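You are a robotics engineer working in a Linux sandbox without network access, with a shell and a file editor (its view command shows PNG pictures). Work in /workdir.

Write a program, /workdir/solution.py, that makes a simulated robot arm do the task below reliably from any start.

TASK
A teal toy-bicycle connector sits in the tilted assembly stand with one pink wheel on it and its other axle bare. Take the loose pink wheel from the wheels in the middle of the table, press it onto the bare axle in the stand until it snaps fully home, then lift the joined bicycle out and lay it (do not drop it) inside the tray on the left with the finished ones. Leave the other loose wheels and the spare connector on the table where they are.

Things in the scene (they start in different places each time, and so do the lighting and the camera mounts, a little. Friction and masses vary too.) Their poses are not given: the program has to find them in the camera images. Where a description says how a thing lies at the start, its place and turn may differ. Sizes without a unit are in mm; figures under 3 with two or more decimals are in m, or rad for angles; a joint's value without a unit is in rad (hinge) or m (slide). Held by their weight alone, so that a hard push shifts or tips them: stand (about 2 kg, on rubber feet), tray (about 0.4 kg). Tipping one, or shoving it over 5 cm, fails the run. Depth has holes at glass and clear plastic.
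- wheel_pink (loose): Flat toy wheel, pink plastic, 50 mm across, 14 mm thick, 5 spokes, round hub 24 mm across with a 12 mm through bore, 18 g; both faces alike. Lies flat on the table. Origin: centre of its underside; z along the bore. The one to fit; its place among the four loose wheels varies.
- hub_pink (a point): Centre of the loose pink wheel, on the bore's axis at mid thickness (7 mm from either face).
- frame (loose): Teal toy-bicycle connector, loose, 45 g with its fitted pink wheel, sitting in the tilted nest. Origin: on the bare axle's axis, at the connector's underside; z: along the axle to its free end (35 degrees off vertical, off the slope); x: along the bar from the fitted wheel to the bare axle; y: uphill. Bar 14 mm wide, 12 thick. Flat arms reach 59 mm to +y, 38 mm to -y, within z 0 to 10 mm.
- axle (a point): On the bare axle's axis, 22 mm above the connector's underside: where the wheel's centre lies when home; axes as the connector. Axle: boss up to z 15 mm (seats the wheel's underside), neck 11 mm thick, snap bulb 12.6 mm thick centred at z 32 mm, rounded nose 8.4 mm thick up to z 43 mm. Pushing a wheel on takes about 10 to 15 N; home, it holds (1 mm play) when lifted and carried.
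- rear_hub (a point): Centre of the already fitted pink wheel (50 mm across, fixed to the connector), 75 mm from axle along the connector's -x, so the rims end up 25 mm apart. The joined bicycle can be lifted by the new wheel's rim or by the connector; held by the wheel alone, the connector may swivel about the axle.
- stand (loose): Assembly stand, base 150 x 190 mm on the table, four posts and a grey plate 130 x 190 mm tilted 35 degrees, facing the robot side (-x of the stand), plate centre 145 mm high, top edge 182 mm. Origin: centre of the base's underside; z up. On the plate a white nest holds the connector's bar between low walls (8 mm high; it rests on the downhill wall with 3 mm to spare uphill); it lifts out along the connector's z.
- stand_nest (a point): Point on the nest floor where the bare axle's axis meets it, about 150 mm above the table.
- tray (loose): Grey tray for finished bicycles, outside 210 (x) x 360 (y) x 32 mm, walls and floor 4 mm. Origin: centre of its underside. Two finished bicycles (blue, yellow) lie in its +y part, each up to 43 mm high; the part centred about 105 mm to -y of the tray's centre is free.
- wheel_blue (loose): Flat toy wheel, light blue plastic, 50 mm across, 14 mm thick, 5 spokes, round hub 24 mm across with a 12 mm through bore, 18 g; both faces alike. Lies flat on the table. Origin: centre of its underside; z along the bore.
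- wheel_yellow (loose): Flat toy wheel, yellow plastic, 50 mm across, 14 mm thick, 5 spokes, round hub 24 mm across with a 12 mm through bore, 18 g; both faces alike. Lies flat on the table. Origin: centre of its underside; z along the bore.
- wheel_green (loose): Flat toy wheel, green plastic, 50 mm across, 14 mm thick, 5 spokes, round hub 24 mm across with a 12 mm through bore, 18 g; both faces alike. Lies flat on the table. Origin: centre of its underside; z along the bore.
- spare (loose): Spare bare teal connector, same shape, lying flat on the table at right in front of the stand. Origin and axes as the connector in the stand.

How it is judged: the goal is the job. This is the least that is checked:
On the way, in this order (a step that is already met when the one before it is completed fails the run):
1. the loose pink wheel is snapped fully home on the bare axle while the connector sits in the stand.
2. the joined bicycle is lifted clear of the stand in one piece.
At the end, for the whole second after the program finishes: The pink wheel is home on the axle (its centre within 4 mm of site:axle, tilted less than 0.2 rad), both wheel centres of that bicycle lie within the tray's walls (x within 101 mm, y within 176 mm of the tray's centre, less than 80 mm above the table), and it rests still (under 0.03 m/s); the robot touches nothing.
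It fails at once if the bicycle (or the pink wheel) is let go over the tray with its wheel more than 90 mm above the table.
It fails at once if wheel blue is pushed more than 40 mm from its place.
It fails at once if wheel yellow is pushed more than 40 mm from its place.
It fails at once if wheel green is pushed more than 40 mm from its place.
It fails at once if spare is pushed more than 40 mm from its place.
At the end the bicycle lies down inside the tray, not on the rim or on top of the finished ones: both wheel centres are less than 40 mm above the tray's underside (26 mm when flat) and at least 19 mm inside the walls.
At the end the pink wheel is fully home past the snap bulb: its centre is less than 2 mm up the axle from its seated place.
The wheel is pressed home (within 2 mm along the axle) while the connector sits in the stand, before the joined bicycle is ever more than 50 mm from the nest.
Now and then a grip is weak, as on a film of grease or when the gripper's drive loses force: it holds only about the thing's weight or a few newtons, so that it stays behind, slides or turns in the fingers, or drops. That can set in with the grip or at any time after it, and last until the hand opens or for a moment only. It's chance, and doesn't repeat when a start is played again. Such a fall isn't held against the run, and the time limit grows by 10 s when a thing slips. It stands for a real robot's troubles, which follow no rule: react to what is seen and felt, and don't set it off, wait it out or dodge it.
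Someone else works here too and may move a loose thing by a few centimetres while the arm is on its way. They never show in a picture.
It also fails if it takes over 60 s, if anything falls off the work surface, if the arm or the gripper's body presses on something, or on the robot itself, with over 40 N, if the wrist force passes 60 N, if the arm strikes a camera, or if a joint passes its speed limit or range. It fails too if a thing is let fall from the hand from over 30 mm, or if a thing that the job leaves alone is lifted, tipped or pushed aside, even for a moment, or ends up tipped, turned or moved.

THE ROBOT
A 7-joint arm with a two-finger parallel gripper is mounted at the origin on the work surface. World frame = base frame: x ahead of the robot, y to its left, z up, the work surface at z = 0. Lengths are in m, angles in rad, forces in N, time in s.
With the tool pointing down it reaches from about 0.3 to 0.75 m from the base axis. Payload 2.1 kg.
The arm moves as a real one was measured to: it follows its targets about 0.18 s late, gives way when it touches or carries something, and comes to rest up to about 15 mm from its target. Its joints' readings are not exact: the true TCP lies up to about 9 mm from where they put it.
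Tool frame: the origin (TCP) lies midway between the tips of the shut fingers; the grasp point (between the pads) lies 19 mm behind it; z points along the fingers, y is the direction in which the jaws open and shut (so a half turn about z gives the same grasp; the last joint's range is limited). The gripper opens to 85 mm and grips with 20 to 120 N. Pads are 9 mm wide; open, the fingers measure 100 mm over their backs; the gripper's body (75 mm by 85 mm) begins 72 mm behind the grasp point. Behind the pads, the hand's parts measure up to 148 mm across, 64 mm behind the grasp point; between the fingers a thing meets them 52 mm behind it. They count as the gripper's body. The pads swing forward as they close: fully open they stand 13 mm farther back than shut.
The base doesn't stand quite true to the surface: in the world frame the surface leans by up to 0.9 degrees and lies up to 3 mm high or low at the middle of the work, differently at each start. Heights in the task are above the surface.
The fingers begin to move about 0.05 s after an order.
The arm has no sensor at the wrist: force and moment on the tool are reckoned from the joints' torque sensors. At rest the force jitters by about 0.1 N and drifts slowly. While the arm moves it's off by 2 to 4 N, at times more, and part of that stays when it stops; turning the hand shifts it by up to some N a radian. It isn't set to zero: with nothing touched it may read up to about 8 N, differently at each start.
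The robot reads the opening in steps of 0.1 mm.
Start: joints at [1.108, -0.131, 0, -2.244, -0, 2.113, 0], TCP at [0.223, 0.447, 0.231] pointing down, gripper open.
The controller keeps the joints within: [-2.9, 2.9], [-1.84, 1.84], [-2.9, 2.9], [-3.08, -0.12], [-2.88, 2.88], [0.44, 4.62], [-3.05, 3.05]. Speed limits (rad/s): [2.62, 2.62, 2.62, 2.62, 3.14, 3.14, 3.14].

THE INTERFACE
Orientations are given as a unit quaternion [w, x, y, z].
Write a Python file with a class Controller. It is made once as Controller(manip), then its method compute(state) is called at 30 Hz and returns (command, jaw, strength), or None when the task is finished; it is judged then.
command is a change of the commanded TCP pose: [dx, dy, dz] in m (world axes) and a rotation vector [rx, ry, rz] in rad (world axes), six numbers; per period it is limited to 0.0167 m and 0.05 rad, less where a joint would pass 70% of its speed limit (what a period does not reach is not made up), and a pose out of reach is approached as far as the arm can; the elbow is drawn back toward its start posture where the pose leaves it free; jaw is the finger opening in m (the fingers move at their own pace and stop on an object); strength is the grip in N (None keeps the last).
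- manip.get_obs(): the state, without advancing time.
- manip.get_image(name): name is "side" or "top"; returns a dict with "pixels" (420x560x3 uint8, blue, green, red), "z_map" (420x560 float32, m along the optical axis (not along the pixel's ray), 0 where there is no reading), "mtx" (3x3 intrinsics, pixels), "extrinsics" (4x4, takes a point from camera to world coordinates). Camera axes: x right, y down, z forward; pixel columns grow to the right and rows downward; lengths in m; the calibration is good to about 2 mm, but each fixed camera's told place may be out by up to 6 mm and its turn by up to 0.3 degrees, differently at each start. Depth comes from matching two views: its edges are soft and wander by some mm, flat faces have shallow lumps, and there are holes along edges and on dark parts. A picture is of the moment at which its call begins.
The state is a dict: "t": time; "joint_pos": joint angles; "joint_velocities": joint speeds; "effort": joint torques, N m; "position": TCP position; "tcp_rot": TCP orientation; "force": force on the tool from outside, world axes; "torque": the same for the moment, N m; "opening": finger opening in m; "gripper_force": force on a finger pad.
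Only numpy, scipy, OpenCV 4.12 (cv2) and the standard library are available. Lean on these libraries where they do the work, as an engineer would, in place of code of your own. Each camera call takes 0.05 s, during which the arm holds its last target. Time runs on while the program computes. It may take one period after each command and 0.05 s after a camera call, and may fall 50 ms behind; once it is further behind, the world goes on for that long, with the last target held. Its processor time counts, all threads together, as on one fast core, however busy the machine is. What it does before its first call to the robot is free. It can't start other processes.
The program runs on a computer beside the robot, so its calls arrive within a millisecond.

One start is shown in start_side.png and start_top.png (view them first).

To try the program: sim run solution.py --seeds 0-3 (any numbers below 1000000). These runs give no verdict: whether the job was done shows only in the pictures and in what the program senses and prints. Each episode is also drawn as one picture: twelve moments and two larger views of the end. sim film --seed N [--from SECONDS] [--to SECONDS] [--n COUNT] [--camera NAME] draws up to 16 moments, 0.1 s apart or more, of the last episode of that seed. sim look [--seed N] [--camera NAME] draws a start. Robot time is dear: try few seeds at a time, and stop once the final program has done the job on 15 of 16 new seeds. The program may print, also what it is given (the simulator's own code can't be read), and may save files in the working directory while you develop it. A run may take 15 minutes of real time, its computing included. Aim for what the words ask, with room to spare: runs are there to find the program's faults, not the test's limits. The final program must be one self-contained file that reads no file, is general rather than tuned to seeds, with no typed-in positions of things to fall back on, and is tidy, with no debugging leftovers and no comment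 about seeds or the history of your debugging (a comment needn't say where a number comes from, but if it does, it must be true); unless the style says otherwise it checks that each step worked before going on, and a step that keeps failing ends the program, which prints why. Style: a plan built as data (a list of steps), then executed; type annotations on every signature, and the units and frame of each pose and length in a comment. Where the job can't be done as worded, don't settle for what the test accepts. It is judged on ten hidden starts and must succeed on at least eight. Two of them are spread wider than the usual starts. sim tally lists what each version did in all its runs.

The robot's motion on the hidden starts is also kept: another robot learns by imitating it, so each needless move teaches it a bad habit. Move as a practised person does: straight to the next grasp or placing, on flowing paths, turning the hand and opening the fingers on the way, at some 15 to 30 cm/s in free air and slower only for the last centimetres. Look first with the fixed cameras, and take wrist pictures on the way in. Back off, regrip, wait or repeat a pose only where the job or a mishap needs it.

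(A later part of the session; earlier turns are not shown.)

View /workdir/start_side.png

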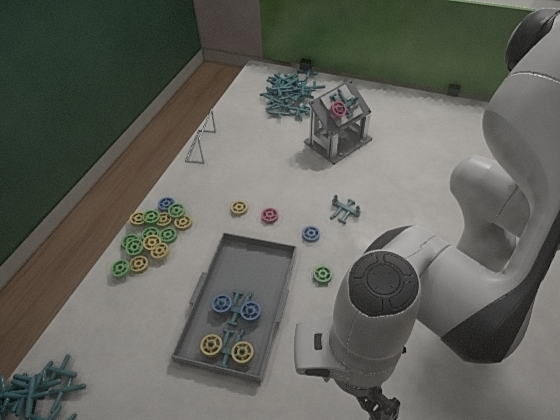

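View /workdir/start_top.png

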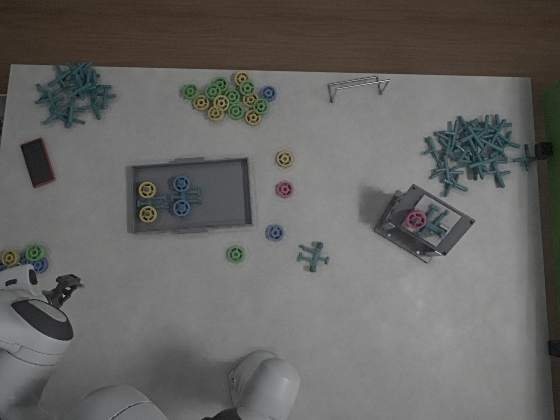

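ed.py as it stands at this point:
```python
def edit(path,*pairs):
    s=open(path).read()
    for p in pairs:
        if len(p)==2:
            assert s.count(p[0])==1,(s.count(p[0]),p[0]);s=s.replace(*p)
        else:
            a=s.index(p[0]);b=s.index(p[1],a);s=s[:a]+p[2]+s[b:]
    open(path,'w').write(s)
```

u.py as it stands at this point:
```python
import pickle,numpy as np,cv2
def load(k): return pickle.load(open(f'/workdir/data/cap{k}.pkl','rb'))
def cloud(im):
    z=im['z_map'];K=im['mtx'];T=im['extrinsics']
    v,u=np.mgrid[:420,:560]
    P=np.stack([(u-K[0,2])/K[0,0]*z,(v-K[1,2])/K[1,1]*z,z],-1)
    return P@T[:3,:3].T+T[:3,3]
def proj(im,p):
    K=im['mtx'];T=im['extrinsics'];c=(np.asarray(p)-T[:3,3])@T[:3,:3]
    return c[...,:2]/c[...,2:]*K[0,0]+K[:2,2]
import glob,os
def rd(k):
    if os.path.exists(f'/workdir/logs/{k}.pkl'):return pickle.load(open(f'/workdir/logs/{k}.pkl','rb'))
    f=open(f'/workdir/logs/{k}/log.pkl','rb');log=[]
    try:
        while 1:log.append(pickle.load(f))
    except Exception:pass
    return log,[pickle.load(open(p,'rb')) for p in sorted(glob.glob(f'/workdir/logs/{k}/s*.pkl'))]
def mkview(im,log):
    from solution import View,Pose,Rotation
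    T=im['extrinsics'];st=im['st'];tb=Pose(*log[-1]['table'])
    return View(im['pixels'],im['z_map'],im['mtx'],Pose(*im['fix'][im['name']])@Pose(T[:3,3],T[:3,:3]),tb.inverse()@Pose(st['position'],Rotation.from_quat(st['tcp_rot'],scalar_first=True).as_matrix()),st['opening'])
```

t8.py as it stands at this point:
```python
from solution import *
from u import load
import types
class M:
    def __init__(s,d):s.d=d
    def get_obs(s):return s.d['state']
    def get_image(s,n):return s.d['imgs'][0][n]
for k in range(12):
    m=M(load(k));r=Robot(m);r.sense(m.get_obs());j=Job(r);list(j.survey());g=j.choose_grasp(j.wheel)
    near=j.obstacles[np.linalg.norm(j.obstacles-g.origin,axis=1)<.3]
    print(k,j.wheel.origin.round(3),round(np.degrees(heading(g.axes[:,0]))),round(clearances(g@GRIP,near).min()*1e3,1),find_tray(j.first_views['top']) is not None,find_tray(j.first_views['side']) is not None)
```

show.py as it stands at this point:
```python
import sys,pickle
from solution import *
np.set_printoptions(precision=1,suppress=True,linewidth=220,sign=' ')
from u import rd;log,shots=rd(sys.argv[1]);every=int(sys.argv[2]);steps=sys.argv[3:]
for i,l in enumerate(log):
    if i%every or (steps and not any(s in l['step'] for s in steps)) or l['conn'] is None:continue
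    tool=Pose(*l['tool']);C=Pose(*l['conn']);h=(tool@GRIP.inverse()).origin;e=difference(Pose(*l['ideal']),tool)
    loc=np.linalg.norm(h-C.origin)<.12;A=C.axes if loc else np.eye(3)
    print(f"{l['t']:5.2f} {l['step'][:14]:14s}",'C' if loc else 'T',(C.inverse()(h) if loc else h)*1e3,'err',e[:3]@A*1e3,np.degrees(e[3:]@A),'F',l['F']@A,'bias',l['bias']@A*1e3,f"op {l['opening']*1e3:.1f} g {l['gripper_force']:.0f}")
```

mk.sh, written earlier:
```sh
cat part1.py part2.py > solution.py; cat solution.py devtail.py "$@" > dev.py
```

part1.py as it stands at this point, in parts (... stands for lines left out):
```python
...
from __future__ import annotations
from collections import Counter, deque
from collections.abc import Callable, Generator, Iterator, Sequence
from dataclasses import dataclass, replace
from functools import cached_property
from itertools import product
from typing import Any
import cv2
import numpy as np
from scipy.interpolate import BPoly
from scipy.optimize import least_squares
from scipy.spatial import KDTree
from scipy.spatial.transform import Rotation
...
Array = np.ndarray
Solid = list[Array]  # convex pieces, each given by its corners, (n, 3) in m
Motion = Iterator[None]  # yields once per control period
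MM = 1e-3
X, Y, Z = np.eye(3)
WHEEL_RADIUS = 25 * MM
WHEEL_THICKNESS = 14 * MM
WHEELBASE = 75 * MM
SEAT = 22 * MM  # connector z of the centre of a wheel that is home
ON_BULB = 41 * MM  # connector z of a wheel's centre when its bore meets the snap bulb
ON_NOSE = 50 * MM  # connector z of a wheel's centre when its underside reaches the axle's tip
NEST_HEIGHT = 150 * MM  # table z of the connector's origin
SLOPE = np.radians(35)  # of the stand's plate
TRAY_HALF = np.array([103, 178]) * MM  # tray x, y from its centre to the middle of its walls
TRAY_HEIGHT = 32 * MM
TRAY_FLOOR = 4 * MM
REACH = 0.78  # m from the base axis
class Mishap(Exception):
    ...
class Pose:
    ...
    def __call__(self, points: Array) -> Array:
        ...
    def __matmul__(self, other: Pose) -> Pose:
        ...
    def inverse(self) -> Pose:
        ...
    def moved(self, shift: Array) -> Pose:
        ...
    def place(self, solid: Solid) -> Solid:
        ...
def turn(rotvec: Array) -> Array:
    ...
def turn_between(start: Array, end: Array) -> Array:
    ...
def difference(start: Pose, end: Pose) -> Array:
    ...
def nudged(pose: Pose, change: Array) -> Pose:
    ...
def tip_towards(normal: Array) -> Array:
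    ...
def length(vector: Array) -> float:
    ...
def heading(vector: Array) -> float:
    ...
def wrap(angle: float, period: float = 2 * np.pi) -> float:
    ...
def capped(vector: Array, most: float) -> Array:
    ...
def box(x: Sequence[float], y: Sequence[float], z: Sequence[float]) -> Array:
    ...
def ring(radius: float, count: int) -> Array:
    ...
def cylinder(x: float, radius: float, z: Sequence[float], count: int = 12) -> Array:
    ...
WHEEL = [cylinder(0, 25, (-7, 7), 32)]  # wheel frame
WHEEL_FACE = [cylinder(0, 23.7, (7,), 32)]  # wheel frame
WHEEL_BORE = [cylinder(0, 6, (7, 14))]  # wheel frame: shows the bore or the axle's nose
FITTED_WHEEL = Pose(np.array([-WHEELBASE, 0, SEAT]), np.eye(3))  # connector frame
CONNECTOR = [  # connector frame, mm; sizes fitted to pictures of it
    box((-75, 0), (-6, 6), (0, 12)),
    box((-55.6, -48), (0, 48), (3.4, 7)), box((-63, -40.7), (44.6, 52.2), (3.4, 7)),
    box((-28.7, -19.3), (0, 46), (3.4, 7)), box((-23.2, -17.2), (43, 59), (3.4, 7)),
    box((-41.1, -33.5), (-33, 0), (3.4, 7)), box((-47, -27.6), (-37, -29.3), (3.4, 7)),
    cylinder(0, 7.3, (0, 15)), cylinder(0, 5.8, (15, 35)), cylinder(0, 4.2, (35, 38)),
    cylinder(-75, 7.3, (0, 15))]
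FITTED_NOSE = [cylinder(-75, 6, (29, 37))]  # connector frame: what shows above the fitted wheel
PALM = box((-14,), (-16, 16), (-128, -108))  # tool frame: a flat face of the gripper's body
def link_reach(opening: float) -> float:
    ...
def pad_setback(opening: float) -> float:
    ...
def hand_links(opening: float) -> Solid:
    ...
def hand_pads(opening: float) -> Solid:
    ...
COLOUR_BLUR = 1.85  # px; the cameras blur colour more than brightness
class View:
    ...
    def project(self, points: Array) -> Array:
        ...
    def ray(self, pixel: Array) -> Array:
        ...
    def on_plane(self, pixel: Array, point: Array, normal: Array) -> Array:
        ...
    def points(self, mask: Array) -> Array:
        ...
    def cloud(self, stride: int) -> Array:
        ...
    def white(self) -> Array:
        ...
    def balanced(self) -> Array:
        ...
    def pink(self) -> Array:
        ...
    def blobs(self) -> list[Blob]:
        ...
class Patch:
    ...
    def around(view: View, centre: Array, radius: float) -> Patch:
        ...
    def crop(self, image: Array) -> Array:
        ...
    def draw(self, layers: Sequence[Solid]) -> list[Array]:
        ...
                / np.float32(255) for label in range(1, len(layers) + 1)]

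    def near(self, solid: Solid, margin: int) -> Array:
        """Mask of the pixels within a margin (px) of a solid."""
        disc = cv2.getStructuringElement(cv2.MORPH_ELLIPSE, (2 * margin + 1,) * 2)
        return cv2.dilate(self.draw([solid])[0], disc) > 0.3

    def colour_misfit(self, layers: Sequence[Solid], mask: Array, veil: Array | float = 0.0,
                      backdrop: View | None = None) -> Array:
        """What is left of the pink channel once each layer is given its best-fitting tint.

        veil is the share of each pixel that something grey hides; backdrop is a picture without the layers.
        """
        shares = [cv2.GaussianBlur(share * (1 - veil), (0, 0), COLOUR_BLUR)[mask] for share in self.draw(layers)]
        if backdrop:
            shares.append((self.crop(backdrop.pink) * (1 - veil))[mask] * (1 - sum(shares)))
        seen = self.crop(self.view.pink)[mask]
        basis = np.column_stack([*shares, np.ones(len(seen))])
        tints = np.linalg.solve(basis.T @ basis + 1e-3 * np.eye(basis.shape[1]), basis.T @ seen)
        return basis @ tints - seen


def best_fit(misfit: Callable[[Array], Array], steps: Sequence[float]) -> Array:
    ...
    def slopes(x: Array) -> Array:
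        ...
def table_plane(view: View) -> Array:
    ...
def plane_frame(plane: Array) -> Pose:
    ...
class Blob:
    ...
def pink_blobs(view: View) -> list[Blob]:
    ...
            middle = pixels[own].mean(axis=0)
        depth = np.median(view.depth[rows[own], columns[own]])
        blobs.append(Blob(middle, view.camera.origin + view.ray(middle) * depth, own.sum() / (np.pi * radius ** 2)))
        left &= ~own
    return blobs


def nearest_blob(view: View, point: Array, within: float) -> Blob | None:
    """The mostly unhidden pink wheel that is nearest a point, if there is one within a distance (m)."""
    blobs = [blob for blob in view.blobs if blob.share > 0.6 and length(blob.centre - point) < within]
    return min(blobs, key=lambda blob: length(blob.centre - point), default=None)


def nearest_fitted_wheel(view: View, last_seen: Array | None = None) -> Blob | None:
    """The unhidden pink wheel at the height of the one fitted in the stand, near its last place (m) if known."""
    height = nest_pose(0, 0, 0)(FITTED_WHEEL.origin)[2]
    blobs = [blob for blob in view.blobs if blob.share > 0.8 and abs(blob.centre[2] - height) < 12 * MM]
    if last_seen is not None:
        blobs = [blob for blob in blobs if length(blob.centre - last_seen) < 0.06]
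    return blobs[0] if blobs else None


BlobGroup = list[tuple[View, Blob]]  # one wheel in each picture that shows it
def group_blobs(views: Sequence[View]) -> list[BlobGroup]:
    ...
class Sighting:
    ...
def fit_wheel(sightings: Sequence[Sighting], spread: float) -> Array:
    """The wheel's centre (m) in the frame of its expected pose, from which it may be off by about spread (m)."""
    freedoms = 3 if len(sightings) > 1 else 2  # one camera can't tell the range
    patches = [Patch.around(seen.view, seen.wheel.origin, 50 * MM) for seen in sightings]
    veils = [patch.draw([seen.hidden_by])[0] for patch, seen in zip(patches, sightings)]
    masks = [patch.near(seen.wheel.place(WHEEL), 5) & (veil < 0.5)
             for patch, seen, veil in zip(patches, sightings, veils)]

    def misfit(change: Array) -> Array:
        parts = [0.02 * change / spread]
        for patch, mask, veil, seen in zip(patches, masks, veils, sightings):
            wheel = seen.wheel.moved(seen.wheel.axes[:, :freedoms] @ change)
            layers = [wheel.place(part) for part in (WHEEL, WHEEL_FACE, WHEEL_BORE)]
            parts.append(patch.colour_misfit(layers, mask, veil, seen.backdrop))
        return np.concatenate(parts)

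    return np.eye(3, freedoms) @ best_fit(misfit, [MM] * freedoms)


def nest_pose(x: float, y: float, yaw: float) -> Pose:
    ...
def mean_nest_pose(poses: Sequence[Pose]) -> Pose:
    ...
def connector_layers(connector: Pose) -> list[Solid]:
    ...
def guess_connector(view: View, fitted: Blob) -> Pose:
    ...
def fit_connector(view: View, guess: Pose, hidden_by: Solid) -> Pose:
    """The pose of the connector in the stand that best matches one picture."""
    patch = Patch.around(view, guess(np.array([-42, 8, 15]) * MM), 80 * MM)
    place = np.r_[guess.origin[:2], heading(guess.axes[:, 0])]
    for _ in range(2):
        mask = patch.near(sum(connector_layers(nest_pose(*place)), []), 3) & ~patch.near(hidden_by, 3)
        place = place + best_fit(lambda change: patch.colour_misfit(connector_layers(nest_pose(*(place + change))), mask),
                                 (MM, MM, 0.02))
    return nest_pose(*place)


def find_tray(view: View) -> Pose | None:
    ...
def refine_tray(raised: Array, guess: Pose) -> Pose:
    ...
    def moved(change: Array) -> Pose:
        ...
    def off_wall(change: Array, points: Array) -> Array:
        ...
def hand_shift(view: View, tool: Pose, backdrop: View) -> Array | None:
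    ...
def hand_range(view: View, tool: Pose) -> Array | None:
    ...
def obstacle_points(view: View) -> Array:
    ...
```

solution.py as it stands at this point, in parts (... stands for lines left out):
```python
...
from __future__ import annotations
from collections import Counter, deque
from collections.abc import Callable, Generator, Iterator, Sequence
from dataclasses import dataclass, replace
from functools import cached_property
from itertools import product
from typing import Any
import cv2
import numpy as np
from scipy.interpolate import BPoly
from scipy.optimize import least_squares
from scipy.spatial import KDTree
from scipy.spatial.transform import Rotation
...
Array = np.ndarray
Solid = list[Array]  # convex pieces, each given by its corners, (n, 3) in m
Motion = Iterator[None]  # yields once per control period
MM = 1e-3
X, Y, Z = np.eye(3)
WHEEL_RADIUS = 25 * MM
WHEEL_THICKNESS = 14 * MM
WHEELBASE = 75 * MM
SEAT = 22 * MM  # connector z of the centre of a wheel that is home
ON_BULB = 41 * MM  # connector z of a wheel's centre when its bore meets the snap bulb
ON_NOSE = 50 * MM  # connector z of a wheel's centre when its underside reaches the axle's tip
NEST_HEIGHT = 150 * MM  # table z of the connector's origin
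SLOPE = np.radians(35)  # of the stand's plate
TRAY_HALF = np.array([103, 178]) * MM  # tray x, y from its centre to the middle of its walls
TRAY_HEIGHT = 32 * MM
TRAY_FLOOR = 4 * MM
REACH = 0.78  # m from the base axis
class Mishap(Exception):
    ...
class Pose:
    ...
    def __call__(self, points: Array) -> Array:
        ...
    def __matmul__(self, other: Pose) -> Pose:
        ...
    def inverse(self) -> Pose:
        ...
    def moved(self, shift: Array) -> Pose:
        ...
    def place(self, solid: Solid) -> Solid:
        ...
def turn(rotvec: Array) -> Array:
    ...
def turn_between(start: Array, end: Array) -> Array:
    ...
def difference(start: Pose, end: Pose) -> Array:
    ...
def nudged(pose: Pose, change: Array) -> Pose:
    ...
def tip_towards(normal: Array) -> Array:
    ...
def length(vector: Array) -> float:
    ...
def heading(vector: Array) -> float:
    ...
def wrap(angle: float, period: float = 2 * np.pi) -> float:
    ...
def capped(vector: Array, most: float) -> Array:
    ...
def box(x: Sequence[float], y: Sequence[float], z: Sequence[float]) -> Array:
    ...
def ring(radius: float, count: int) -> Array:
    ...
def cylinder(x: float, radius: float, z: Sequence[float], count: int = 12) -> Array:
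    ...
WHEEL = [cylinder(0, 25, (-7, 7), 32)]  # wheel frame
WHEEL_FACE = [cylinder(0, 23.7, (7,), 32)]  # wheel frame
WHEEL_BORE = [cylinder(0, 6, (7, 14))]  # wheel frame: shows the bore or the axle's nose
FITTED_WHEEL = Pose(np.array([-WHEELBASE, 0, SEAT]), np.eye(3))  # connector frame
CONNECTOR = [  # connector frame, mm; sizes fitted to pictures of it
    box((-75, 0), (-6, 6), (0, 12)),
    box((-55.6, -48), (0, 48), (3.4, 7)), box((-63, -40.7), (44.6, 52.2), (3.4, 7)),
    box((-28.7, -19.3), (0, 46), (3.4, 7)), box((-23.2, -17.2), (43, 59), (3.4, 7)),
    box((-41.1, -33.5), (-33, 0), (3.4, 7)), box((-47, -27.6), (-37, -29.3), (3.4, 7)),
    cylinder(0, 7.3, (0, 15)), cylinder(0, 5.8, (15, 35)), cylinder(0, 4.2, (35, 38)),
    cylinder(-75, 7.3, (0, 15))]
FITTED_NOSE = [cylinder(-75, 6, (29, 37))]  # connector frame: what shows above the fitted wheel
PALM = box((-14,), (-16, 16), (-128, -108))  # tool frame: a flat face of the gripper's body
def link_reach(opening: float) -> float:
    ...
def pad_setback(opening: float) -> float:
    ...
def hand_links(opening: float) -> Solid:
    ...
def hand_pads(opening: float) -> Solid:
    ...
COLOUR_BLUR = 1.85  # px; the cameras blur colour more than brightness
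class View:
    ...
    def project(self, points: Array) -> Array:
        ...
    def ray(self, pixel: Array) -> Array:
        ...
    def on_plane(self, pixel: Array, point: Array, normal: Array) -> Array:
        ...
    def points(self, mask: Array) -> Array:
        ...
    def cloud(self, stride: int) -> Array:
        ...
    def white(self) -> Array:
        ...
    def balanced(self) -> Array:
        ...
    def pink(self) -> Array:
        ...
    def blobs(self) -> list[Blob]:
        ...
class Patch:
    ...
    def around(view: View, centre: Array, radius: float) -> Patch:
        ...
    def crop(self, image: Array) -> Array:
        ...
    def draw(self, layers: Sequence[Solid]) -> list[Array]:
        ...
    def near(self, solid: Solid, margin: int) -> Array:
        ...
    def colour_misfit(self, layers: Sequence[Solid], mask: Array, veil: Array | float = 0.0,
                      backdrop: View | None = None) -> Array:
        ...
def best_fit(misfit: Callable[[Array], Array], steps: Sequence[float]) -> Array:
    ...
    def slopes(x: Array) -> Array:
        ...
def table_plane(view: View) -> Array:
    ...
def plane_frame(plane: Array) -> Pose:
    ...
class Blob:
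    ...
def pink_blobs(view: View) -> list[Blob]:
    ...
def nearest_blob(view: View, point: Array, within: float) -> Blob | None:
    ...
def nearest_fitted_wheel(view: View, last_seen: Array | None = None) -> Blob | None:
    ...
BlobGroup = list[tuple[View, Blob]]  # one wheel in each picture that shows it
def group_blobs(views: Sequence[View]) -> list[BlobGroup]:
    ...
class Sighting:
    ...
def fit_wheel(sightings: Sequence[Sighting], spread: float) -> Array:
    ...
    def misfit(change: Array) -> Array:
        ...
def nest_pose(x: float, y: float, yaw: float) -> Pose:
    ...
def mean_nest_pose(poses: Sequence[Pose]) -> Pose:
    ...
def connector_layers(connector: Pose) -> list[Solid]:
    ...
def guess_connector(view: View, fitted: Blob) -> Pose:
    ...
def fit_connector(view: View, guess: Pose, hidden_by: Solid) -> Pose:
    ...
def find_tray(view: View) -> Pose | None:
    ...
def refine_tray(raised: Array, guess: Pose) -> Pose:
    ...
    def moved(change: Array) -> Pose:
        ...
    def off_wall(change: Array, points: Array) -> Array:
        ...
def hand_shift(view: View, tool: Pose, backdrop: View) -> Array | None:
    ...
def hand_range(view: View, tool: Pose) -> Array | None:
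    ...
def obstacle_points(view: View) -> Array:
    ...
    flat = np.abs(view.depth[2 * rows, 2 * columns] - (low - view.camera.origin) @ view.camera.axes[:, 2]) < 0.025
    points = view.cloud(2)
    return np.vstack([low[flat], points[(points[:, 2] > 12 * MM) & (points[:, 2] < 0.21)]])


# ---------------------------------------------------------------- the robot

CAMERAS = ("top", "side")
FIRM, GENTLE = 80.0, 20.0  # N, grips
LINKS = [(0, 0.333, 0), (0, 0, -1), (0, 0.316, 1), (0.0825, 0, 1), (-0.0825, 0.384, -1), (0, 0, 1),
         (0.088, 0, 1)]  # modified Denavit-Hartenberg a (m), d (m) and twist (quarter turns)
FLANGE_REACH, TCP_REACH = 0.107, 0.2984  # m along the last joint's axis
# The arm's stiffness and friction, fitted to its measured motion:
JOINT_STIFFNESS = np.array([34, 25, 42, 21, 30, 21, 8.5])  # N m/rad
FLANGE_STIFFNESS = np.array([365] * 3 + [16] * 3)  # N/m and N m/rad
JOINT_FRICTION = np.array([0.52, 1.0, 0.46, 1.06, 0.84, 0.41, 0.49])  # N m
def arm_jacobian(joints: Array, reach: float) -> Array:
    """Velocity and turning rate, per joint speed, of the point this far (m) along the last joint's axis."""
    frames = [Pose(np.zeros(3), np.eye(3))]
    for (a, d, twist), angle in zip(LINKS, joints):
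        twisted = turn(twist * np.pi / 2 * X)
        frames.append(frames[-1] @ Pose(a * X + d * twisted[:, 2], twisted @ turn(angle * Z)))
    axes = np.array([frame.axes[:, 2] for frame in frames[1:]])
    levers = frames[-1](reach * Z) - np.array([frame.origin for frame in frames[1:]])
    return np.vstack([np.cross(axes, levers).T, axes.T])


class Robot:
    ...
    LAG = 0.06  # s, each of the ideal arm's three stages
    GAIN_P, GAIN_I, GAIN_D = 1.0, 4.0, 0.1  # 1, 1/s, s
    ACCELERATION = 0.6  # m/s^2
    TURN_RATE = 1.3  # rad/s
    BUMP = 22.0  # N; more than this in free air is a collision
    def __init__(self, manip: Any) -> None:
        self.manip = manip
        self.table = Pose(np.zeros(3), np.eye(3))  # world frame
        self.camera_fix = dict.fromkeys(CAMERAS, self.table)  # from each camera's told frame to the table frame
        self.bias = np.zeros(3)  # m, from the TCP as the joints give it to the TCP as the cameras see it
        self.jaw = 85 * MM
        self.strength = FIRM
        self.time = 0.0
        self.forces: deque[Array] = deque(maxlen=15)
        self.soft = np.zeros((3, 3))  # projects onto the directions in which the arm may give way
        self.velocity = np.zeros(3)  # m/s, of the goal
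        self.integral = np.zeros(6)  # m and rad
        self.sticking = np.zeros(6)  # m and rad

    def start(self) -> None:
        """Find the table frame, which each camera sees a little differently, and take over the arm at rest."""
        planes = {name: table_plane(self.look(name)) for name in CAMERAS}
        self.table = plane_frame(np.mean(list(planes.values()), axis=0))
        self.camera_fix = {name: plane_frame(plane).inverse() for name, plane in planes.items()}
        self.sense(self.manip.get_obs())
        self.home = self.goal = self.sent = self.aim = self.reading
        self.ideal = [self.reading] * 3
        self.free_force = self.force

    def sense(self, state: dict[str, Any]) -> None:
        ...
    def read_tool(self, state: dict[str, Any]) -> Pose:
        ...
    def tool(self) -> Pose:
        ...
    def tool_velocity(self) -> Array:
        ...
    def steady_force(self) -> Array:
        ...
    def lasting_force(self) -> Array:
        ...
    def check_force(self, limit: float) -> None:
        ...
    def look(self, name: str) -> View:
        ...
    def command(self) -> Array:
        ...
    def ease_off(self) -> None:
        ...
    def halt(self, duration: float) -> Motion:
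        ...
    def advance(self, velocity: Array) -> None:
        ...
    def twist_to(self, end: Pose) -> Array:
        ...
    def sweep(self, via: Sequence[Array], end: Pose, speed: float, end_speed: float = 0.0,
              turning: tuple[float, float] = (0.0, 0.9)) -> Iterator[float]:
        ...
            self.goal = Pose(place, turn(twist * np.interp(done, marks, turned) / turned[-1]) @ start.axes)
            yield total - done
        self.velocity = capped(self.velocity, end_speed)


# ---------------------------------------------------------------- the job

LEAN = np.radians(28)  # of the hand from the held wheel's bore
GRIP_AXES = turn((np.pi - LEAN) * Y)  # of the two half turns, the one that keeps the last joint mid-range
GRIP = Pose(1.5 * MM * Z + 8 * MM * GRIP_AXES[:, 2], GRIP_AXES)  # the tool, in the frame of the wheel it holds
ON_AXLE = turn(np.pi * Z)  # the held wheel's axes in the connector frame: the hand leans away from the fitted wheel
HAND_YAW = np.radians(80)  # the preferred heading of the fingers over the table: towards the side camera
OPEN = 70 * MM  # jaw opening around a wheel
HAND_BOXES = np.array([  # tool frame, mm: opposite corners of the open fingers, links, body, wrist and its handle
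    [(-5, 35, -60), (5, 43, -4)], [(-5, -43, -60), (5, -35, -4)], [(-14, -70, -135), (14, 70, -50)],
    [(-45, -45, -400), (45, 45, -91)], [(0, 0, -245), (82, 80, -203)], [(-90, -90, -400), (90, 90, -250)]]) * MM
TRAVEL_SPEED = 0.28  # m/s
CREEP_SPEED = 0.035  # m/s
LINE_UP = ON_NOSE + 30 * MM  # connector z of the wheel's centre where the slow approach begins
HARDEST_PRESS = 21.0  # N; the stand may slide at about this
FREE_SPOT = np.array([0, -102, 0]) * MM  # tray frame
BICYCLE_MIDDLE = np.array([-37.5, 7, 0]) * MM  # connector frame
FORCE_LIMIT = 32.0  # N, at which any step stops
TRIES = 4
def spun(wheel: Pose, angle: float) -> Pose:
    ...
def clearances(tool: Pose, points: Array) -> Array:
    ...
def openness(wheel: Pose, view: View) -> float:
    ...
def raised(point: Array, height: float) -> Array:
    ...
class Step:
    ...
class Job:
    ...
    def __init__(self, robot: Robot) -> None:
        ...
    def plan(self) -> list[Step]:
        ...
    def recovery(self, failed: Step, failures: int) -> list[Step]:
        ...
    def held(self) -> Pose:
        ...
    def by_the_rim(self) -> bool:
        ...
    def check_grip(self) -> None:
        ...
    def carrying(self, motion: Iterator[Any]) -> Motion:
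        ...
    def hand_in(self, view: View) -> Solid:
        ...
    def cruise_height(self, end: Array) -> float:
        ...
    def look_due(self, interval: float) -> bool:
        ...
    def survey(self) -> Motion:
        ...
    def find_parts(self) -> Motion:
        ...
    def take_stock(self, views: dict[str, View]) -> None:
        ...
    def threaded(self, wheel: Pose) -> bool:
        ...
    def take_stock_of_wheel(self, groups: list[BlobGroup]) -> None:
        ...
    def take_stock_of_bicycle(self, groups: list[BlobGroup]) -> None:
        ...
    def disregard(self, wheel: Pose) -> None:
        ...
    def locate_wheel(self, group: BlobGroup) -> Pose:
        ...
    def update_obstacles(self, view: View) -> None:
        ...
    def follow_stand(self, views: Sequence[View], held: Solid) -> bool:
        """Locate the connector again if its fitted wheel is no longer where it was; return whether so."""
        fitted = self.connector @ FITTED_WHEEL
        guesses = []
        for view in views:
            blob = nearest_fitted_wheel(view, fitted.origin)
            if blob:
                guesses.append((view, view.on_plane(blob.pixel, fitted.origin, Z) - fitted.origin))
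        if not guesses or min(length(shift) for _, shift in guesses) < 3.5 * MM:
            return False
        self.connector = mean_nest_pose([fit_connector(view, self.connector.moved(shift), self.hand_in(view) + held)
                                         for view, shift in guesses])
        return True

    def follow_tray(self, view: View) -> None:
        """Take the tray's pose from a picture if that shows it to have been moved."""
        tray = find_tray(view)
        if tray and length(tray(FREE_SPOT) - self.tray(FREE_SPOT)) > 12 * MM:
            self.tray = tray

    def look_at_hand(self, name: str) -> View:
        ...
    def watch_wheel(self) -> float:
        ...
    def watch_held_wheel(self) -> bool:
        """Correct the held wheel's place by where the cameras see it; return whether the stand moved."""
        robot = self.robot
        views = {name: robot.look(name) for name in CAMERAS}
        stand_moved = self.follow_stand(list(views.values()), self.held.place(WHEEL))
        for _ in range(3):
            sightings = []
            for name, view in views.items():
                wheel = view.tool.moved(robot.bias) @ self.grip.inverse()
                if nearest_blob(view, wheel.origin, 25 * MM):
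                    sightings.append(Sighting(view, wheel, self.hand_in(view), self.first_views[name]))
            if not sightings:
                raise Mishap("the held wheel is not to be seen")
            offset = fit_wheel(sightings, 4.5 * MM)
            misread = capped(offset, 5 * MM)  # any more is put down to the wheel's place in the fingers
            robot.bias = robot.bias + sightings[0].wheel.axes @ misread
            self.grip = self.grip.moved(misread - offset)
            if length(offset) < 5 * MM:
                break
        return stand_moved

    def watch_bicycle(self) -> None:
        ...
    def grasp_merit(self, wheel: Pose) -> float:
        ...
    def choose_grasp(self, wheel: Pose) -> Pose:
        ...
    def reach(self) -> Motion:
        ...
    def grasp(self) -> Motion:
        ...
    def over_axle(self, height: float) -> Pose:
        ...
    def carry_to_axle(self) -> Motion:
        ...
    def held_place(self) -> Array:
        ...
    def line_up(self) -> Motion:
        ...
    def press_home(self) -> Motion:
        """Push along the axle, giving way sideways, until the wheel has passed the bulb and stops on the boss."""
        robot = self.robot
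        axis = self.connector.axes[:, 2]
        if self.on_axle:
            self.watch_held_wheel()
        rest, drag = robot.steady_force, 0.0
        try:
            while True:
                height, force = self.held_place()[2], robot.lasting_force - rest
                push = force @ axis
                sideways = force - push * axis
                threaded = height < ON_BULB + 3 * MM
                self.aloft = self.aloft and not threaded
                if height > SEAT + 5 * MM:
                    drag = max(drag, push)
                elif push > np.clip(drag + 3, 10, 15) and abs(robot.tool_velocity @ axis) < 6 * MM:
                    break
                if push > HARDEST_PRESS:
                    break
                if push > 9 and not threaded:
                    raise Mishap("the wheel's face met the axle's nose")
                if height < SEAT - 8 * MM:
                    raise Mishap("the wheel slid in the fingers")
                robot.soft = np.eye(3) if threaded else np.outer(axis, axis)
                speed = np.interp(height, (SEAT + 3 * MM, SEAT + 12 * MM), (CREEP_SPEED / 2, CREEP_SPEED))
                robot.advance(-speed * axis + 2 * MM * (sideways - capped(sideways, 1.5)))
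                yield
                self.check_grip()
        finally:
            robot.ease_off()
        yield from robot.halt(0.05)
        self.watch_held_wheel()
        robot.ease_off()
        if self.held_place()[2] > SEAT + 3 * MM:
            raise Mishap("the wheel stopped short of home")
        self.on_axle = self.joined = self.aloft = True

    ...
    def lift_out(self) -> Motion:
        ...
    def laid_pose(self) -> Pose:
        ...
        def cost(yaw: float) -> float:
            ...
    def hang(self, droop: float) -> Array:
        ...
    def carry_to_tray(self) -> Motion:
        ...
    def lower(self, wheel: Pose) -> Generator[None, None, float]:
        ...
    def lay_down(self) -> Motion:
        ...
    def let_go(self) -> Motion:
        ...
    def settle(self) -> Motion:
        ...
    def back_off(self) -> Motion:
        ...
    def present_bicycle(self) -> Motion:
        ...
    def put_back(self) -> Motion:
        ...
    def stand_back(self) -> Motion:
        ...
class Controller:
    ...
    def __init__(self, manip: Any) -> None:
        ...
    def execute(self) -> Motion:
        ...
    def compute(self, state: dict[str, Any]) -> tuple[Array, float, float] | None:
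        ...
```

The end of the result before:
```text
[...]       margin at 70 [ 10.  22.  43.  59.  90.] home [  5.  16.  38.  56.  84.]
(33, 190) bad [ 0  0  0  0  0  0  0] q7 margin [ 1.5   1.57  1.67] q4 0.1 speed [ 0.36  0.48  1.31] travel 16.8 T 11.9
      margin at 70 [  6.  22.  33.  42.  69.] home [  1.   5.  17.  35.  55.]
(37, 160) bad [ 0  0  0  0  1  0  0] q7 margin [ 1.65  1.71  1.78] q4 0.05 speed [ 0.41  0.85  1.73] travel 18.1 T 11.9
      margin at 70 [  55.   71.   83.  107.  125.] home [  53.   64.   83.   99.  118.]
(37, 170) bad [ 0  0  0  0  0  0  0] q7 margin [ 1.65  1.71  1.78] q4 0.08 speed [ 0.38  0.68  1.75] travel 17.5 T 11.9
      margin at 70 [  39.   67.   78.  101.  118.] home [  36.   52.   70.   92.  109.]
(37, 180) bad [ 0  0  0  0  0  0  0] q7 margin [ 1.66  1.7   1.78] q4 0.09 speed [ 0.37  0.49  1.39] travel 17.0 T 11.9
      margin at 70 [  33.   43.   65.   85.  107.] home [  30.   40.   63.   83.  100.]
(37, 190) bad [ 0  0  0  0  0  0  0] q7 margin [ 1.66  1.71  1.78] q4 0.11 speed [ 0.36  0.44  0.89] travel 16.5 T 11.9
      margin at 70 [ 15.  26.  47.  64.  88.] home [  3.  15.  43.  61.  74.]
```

```bash
cd /workdir && export OPENBLAS_NUM_THREADS=1 && python3 - <<'E'
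from ed import edit
edit('part1.py',
("    def colour_misfit(",'''    def blocked(self, point: Array) -> Array:
        """Mask of the pixels where depth shows something, such as the arm, well in front of a point (m)."""
        depth = self.crop(self.view.depth)
        front = (depth > 0) & (depth < self.view.camera.inverse()(point)[2] - 0.12)
        return cv2.dilate(front.astype(np.uint8), np.ones((5, 5))) > 0

    def colour_misfit('''),
("5) & (veil < 0.5)\n","5) & (veil < 0.5) & ~patch.blocked(seen.wheel.origin)\n"),
("~patch.near(hidden_by, 3)\n","~hidden\n"),
("    place = np.r_[guess.origin[:2]","    hidden = patch.near(hidden_by, 3) | patch.blocked(guess.origin)\n    place = np.r_[guess.origin[:2]"),
)
E
sh mk.sh; cat > t17.py <<'E'
import sys
from u import *
from solution import *
import solution as S
np.set_printoptions(precision=1,suppress=True,linewidth=220,sign=' ')
def grip(k):
    L=np.radians(28 if k<18 else 36);A=turn(-L*Y)@turn(np.pi*X) if k<15 else turn((np.pi-L)*Y);return Pose((1.5 if k<18 else 2.5)*MM*Z+8*MM*A[:,2],A)
for k in map(int,sys.argv[1:]):
    log,shots=rd(k);G=grip(k);P=[l for l in log if 'press' in l['step']];P=P[:next((i for i in range(1,len(P)) if P[i]['t']-P[i-1]['t']>.5),len(P))]
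    C=Pose(*P[5]['conn']);h=np.array([C.inverse()((Pose(*l['tool'])@G.inverse()).origin) for l in P]);F=np.array([l['F']@C.axes[:,2] for l in P]);F-=np.median(F[h[:,2]>46])
    on=np.argmax(F>2)
    print(k,'contact',(h[on,2]*1e3).round(1),'drag',np.median(F[(h[:,2]<.039)&(h[:,2]>.031)]).round(1),'stop',h[-3]*1e3,'F',F[-6:],end=' ')
    S_=[im for im in shots if 'press' in im['step']][:2];first={im['name']:mkview(im,log) for im in shots[2:4]}
    if S_:
        r=Robot(None);r.bias=S_[0]['bias'];j=Job(r);vs=[mkview(im,log) for im in S_]
        si=[Sighting(v,v.tool.moved(r.bias)@G.inverse(),j.hand_in(v),first[im['name']]) for v,im in zip(vs,S_)]
        print('seen',C.inverse()(si[0].wheel(fit_wheel(si,.0045)))*1e3,end='')
    print()
E
python3 t17.py 4 5 6 8 9 10 11 12 13 14 15 16 17
```

```text
4 contact 56.1 drag nan stop [-0.2  0.3 21.6] F [ nan  nan  nan  nan  nan  nan] seen [-0.3  0.2 20.9]
5 contact 59.7 drag nan stop [-1.6  1.1 22. ] F [ nan  nan  nan  nan  nan  nan] seen [-2.6  2.7 21.9]
6 contact 56.1 drag nan stop [  1.1   0.2  20.9] F [ nan  nan  nan  nan  nan  nan] seen [-2.1  1.  22.9]
8 contact 59.5 drag nan stop [  1.    0.1  21.6] F [ nan  nan  nan  nan  nan  nan] seen [-0.7  1.1 22.3]
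9 contact 59.8 drag nan stop [-0.8  0.9 22.1] F [ nan  nan  nan  nan  nan  nan] seen [-2.   0.5 22.9]
10 contact 55.4 drag nan stop [  1.1   0.7  21.5] F [ nan  nan  nan  nan  nan  nan] seen [ 1.8 -0.5 21.5]
11 contact 59.6 drag nan stop [-0.1  0.5 21.6] F [ nan  nan  nan  nan  nan  nan] seen [-1.8  1.3 23.6]
12 contact 59.0 drag nan stop [  0.1   1.5  20.8] F [ nan  nan  nan  nan  nan  nan] seen [-0.3  0.5 22.1]
13 contact 59.5 drag nan stop [-0.2  0.9 22.7] F [ nan  nan  nan  nan  nan  nan] seen [-1.7  0.8 22.7]
14 contact 59.8 drag nan stop [ 1.2 -0.4 20.3] F [ nan  nan  nan  nan  nan  nan] seen [-0.1 -0.1 22. ]
15 contact 59.6 drag nan stop [-3.   1.2 26.7] F [ nan  nan  nan  nan  nan  nan] seen [-0.8  1.  23.3]
16 contact 59.6 drag nan stop [-0.2  1.5 22. ] F [ nan  nan  nan  nan  nan  nan] seen [-0.9  0.8 23. ]
17 contact 61.5 drag nan stop [ 0.5 -0.7 22.6] F [ nan  nan  nan  nan  nan  nan] seen [-0.1  0.5 21.9]
numpy/_core/fromnumeric.py:3860: RuntimeWarning: Mean of empty slice.
  return _methods._mean(a, axis=axis, dtype=dtype,
numpy/_core/_methods.py:144: RuntimeWarning: invalid value encountered in scalar divide
  ret = ret.dtype.type(ret / rcount)
```

```bash
cd /workdir && export OPENBLAS_NUM_THREADS=1 && sed -i 's/h\[:,2\]>46/h[:,2]>.046/' t17.py && python3 t17.py 4 5 6 8 9 10 11 12 13 14 15 16 17 | cut -c1-130; python3 - <<'E'
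from ed import edit
edit('part2.py',("np.radians(28)","np.radians(36)"),("GRIP = Pose(1.5 * MM * Z","GRIP = Pose(2.5 * MM * Z"),
("np.clip(drag + 3, 10, 15)","np.clip(drag + 5, 10, 18)"),("> SEAT + 3 * MM:\n            raise","> SEAT + 4 * MM:\n            raise"),
("nearest_blob(view, wheel.origin, 25 * MM)","nearest_blob(view, wheel.origin, 25 * MM, 0.35)"))
edit('part1.py',("def nearest_blob(","    return min(blobs",'''def nearest_blob(view: View, point: Array, within: float, share: float = 0.6) -> Blob | None:
    """The pink wheel nearest a point, if there is one within a distance (m) of which more than a share shows."""
    blobs = [blob for blob in view.blobs if blob.share > share and length(blob.centre - point) < within]
'''))
E
sh mk.sh; python3 t8.py
```

```text
4 contact 39.6 drag 3.3 stop [-0.2  0.3 21.6] F [  1.3   0.9   1.5  26.2  16.1  22.6] seen [-0.3  0.2 20.9]
5 contact 37.6 drag 1.9 stop [-1.6  1.1 22. ] F [  0.3   0.2  15.7  10.8  12.1  10.7] seen [-2.6  2.7 21.9]
6 contact 38.5 drag 2.7 stop [  1.1   0.2  20.9] F [  0.4   0.5   0.4  10.4  11.7  12.4] seen [-2.1  1.  22.9]
8 contact 37.9 drag 4.3 stop [  1.    0.1  21.6] F [  1.5   0.7   1.2  10.3  16.4  16.3] seen [-0.7  1.1 22.3]
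9 contact 39.6 drag 2.7 stop [-0.8  0.9 22.1] F [  0.5   0.4  15.6   9.8  14.   19.5] seen [-2.   0.5 22.9]
10 contact 39.2 drag 3.9 stop [  1.1   0.7  21.5] F [  8.9   9.4   9.6  10.1  10.6  11.3] seen [ 1.8 -0.5 21.5]
11 contact 39.2 drag 3.4 stop [-0.1  0.5 21.6] F [-0.2  0.   5.4  9.9 10.8 11.3] seen [-1.8  1.3 23.6]
12 contact 40.7 drag 4.4 stop [  0.1   1.5  20.8] F [  8.7   9.    9.4   9.8  10.2  10.5] seen [-0.3  0.5 22.1]
13 contact 40.8 drag 3.6 stop [-0.2  0.9 22.7] F [  1.    0.5   0.8  15.6  15.2  15.7] seen [-1.7  0.8 22.7]
14 contact 37.4 drag 3.1 stop [ 1.2 -0.4 20.3] F [  1.    1.    1.1  16.8  13.2  13.6] seen [-0.1 -0.1 22. ]
15 contact 43.2 drag 4.1 stop [-3.   1.2 26.7] F [ 3.5  3.4  3.7  3.8  3.8  3.9] seen [-0.8  1.  23.3]
16 contact 39.8 drag 3.0 stop [-0.2  1.5 22. ] F [  8.8   9.3   9.7  10.1  10.5  10.8] seen [-0.9  0.8 23. ]
17 contact 40.7 drag 3.1 stop [ 0.5 -0.7 22.6] F [ 7.9  8.4  8.8  9.2  9.5  9.9] seen [-0.1  0.5 21.9]
0 [0.429 0.034 0.007] 85 18.1 True True
1 [ 0.484 -0.001  0.007] 80 17.2 True False
2 [ 0.481 -0.127  0.007] 65 31.6 True True
3 [0.435 0.044 0.007] 86 31.6 True True
4 [0.645 0.061 0.007] 85 18.7 True True
5 [0.524 0.039 0.007] 54 27.4 True False
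6 [ 0.543 -0.114  0.007] 58 21.3 True True
7 [ 0.512 -0.109  0.007] 68 17.7 True True
8 [0.422 0.04  0.007] 85 20.8 True True
9 [ 0.469 -0.08   0.007] 60 26.9 True True
10 [0.492 0.089 0.007] 90 28.4 True True
11 [0.443 0.068 0.007] 89 40.3 True True
```

```bash
cd /workdir && export OPENBLAS_NUM_THREADS=1 && python3 - <<'E'
from ed import edit
edit('part1.py',("blob.share > 0.8 and","blob.share > 0.6 and"),("The unhidden pink wheel at the height of the one fitted in the stand","The pink wheel at the height of the one fitted in the stand"))
edit('part2.py',
("        self.connector = mean_nest_pose([fit_connector(view, self.connector.moved(shift)","    def follow_tray",'''        found = mean_nest_pose([fit_connector(view, self.connector.moved(shift), self.hand_in(view) + held)
                                for view, shift in guesses])
        moved = length(found.origin - self.connector.origin) > 3 * MM
        self.connector = found if moved else self.connector
        return moved

'''),
("        planes = {name: table_plane(self.look(name))","        self.camera_fix = dict.fromkeys(CAMERAS, WORLD)\n        planes = {name: table_plane(self.look(name))"),
("        self.table = Pose(np.zeros(3), np.eye(3))  # world frame\n        self.camera_fix = dict.fromkeys(CAMERAS, self.table)  #","        self.table = WORLD  # world frame\n        self.camera_fix: dict[str, Pose] = {}  #"),
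("frames = [Pose(np.zeros(3), np.eye(3))]","frames = [WORLD]"),
("CAMERAS = (\"top\", \"side\")\n","WORLD = Pose(np.zeros(3), np.eye(3))\nCAMERAS = (\"top\", \"side\")\n"))
E
sh mk.sh weak.py; python3 show.py 13 2 | awk '$1>8.3 && $1<10.3' | cut -c1-50,130-175; ls logs | wc -l;  cat > faults.json <<'E'
{"first":18,"list":[{"step":"line","after":0.3,"jaw":52,"for":0.35},{"step":"lift","after":0.3,"jaw":50.6,"ramp":0.01,"for":0.9},{"step":"nothing","after":0.0,"jaw":50.4,"for":1.2}]}
E
sim run dev.py --seeds 15-17
```

```text
 8.34 lift the bicyc C [-6.8  7.2 43.3] err [-1.6 82
 8.41 lift the bicyc C [-7.5  9.1 56.9] err [ 0.1 82
 8.47 lift the bicyc C [-10.6   9.9  72.3] err [ 1 g 82
 8.54 lift the bicyc C [-17.6   9.   88.9] err [  6.3 g 82
 8.61 lift the bicyc C [-28.2   6.2 105.1] err [  6.3 g 82
 8.68 lift the bicyc T [ 583.2 -152.5  247.9] err 6.3 g 82
 8.74 lift the bicyc T [ 576.3 -134.1  251.8] err 0.1 g 9
 8.81 lift the bicyc T [ 569.1 -114.3  251.2] err 0.5 g 6
 8.88 lift the bicyc T [562.4 -94.5 248.1] err [-0 g 5
 8.94 lift the bicyc T [557.  -76.1 244.9] err [-2 g 5
 9.01 lift the bicyc T [552.3 -59.3 242.6] err [-3 g 4
 9.07 lift the bicyc T [548.2 -43.2 241. ] err [-5 g 4
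 9.14 lift the bicyc T [545.3 -26.1 239.8] err [-5 g 3
 9.21 lift the bicyc T [543.1  -8.4 238.6] err [-5 g 3
 9.28 lift the bicyc T [ 541.7    9.6  237.2] err 0.8 g 2
 9.34 lift the bicyc T [ 541.    27.8  235.2] err 0.9 g 2
 9.41 carry the bicy T [ 543.4   44.1  230. ] err 0.9 g 1
 9.53 carry the bicy T [ 542.6   75.4  220.6] err 1.1 g 0
 9.59 carry the bicy T [ 542.4   89.9  215.3] err 1.1 g 0
 9.66 carry the bicy T [ 543.3  108.   211. ] err 1.2 g 0
 9.72 carry the bicy T [ 543.3  129.3  205.9] err 1.2 g 0
 9.79 carry the bicy T [ 543.2  149.2  198.4] err 1.3 g 0
 9.86 carry the bicy T [ 544.4  166.8  188.8] err 1.3 g 0
 9.93 carry the bicy T [ 546.6  181.8  177.2] err 1.4 g 0
 9.99 carry the bicy T [ 549.1  194.   163.7] err 1.4 g 0
10.06 carry the bicy T [ 550.4  203.1  148.1] err 1.5 g 0
10.12 carry the bicy T [ 551.2  209.2  132. ] err 1.5 g 0
10.19 carry the bicy T [ 553.1  213.2  117.3] err 1.6 g 0
10.26 carry the bicy T [ 555.6  215.8  103.9] err 5.7 g 0
18
seed 15: ran (20.78 s, 0.12 s of it while the program computed)
  peaks (forces smoothed over 0.04 s; joint_speed as a share of its limit): {'wrist_N': 11.33, 'joint_speed': 0.36}
  printed:
    log 19
    fault {'step': 'lift', 'after': 0.3, 'jaw': 50.6, 'ramp': 0.01, 'for': 0.9}
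    inject at 9.2
    10.3 s, could not lift the bicycle out: it slipped from the fingers
    19.5 s, the bicycle lies in the tray.
seed 16: ran (16.6 s, 0.12 s of it while the program computed)
  peaks (forces smoothed over 0.04 s; joint_speed as a share of its limit): {'wrist_N': 10.41, 'joint_speed': 0.3}; upsets: ['wheel_pink was moved 20 mm at 1.7 s']
  printed:
    log 20
    fault {'step': 'nothing', 'after': 0.0, 'jaw': 50.4, 'for': 1.2}
    15.3 s, the bicycle lies in the tray.
seed 17: stopped at 26.01 s: the arm or the gripper's body pressed on something with over 40 N (26.01 s, 0.11 s of it while the program computed)
  peaks (forces smoothed over 0.04 s; joint_speed as a share of its limit): {'wrist_N': 43.65, 'joint_speed': 0.7}
  printed:
    log 18
    fault {'step': 'line', 'after': 0.3, 'jaw': 52, 'for': 0.35}
    inject at 7.2
    7.8 s, could not line the wheel up: it slipped from the fingers
    11.0 s, could not grasp the wheel: the wheel has been moved
    12.1 s, could not find the parts: the loose pink wheel is not to be seen
    13.9 s, could not stand back: the arm met too much resistance
    17.6 s, could not grasp the wheel: the fingers did not close on the wheel's rim
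    19.3 s, could not find the parts: the loose pink wheel is not to be seen
    25.8 s, could not reach for the wheel: the arm met too much resistance
seed 15 drawn, picture: /workdir/pics/film_36_15.png
seed 16 drawn, picture: /workdir/pics/film_36_16.png
seed 17 drawn, picture: /workdir/pics/film_36_17.png
3 run
```

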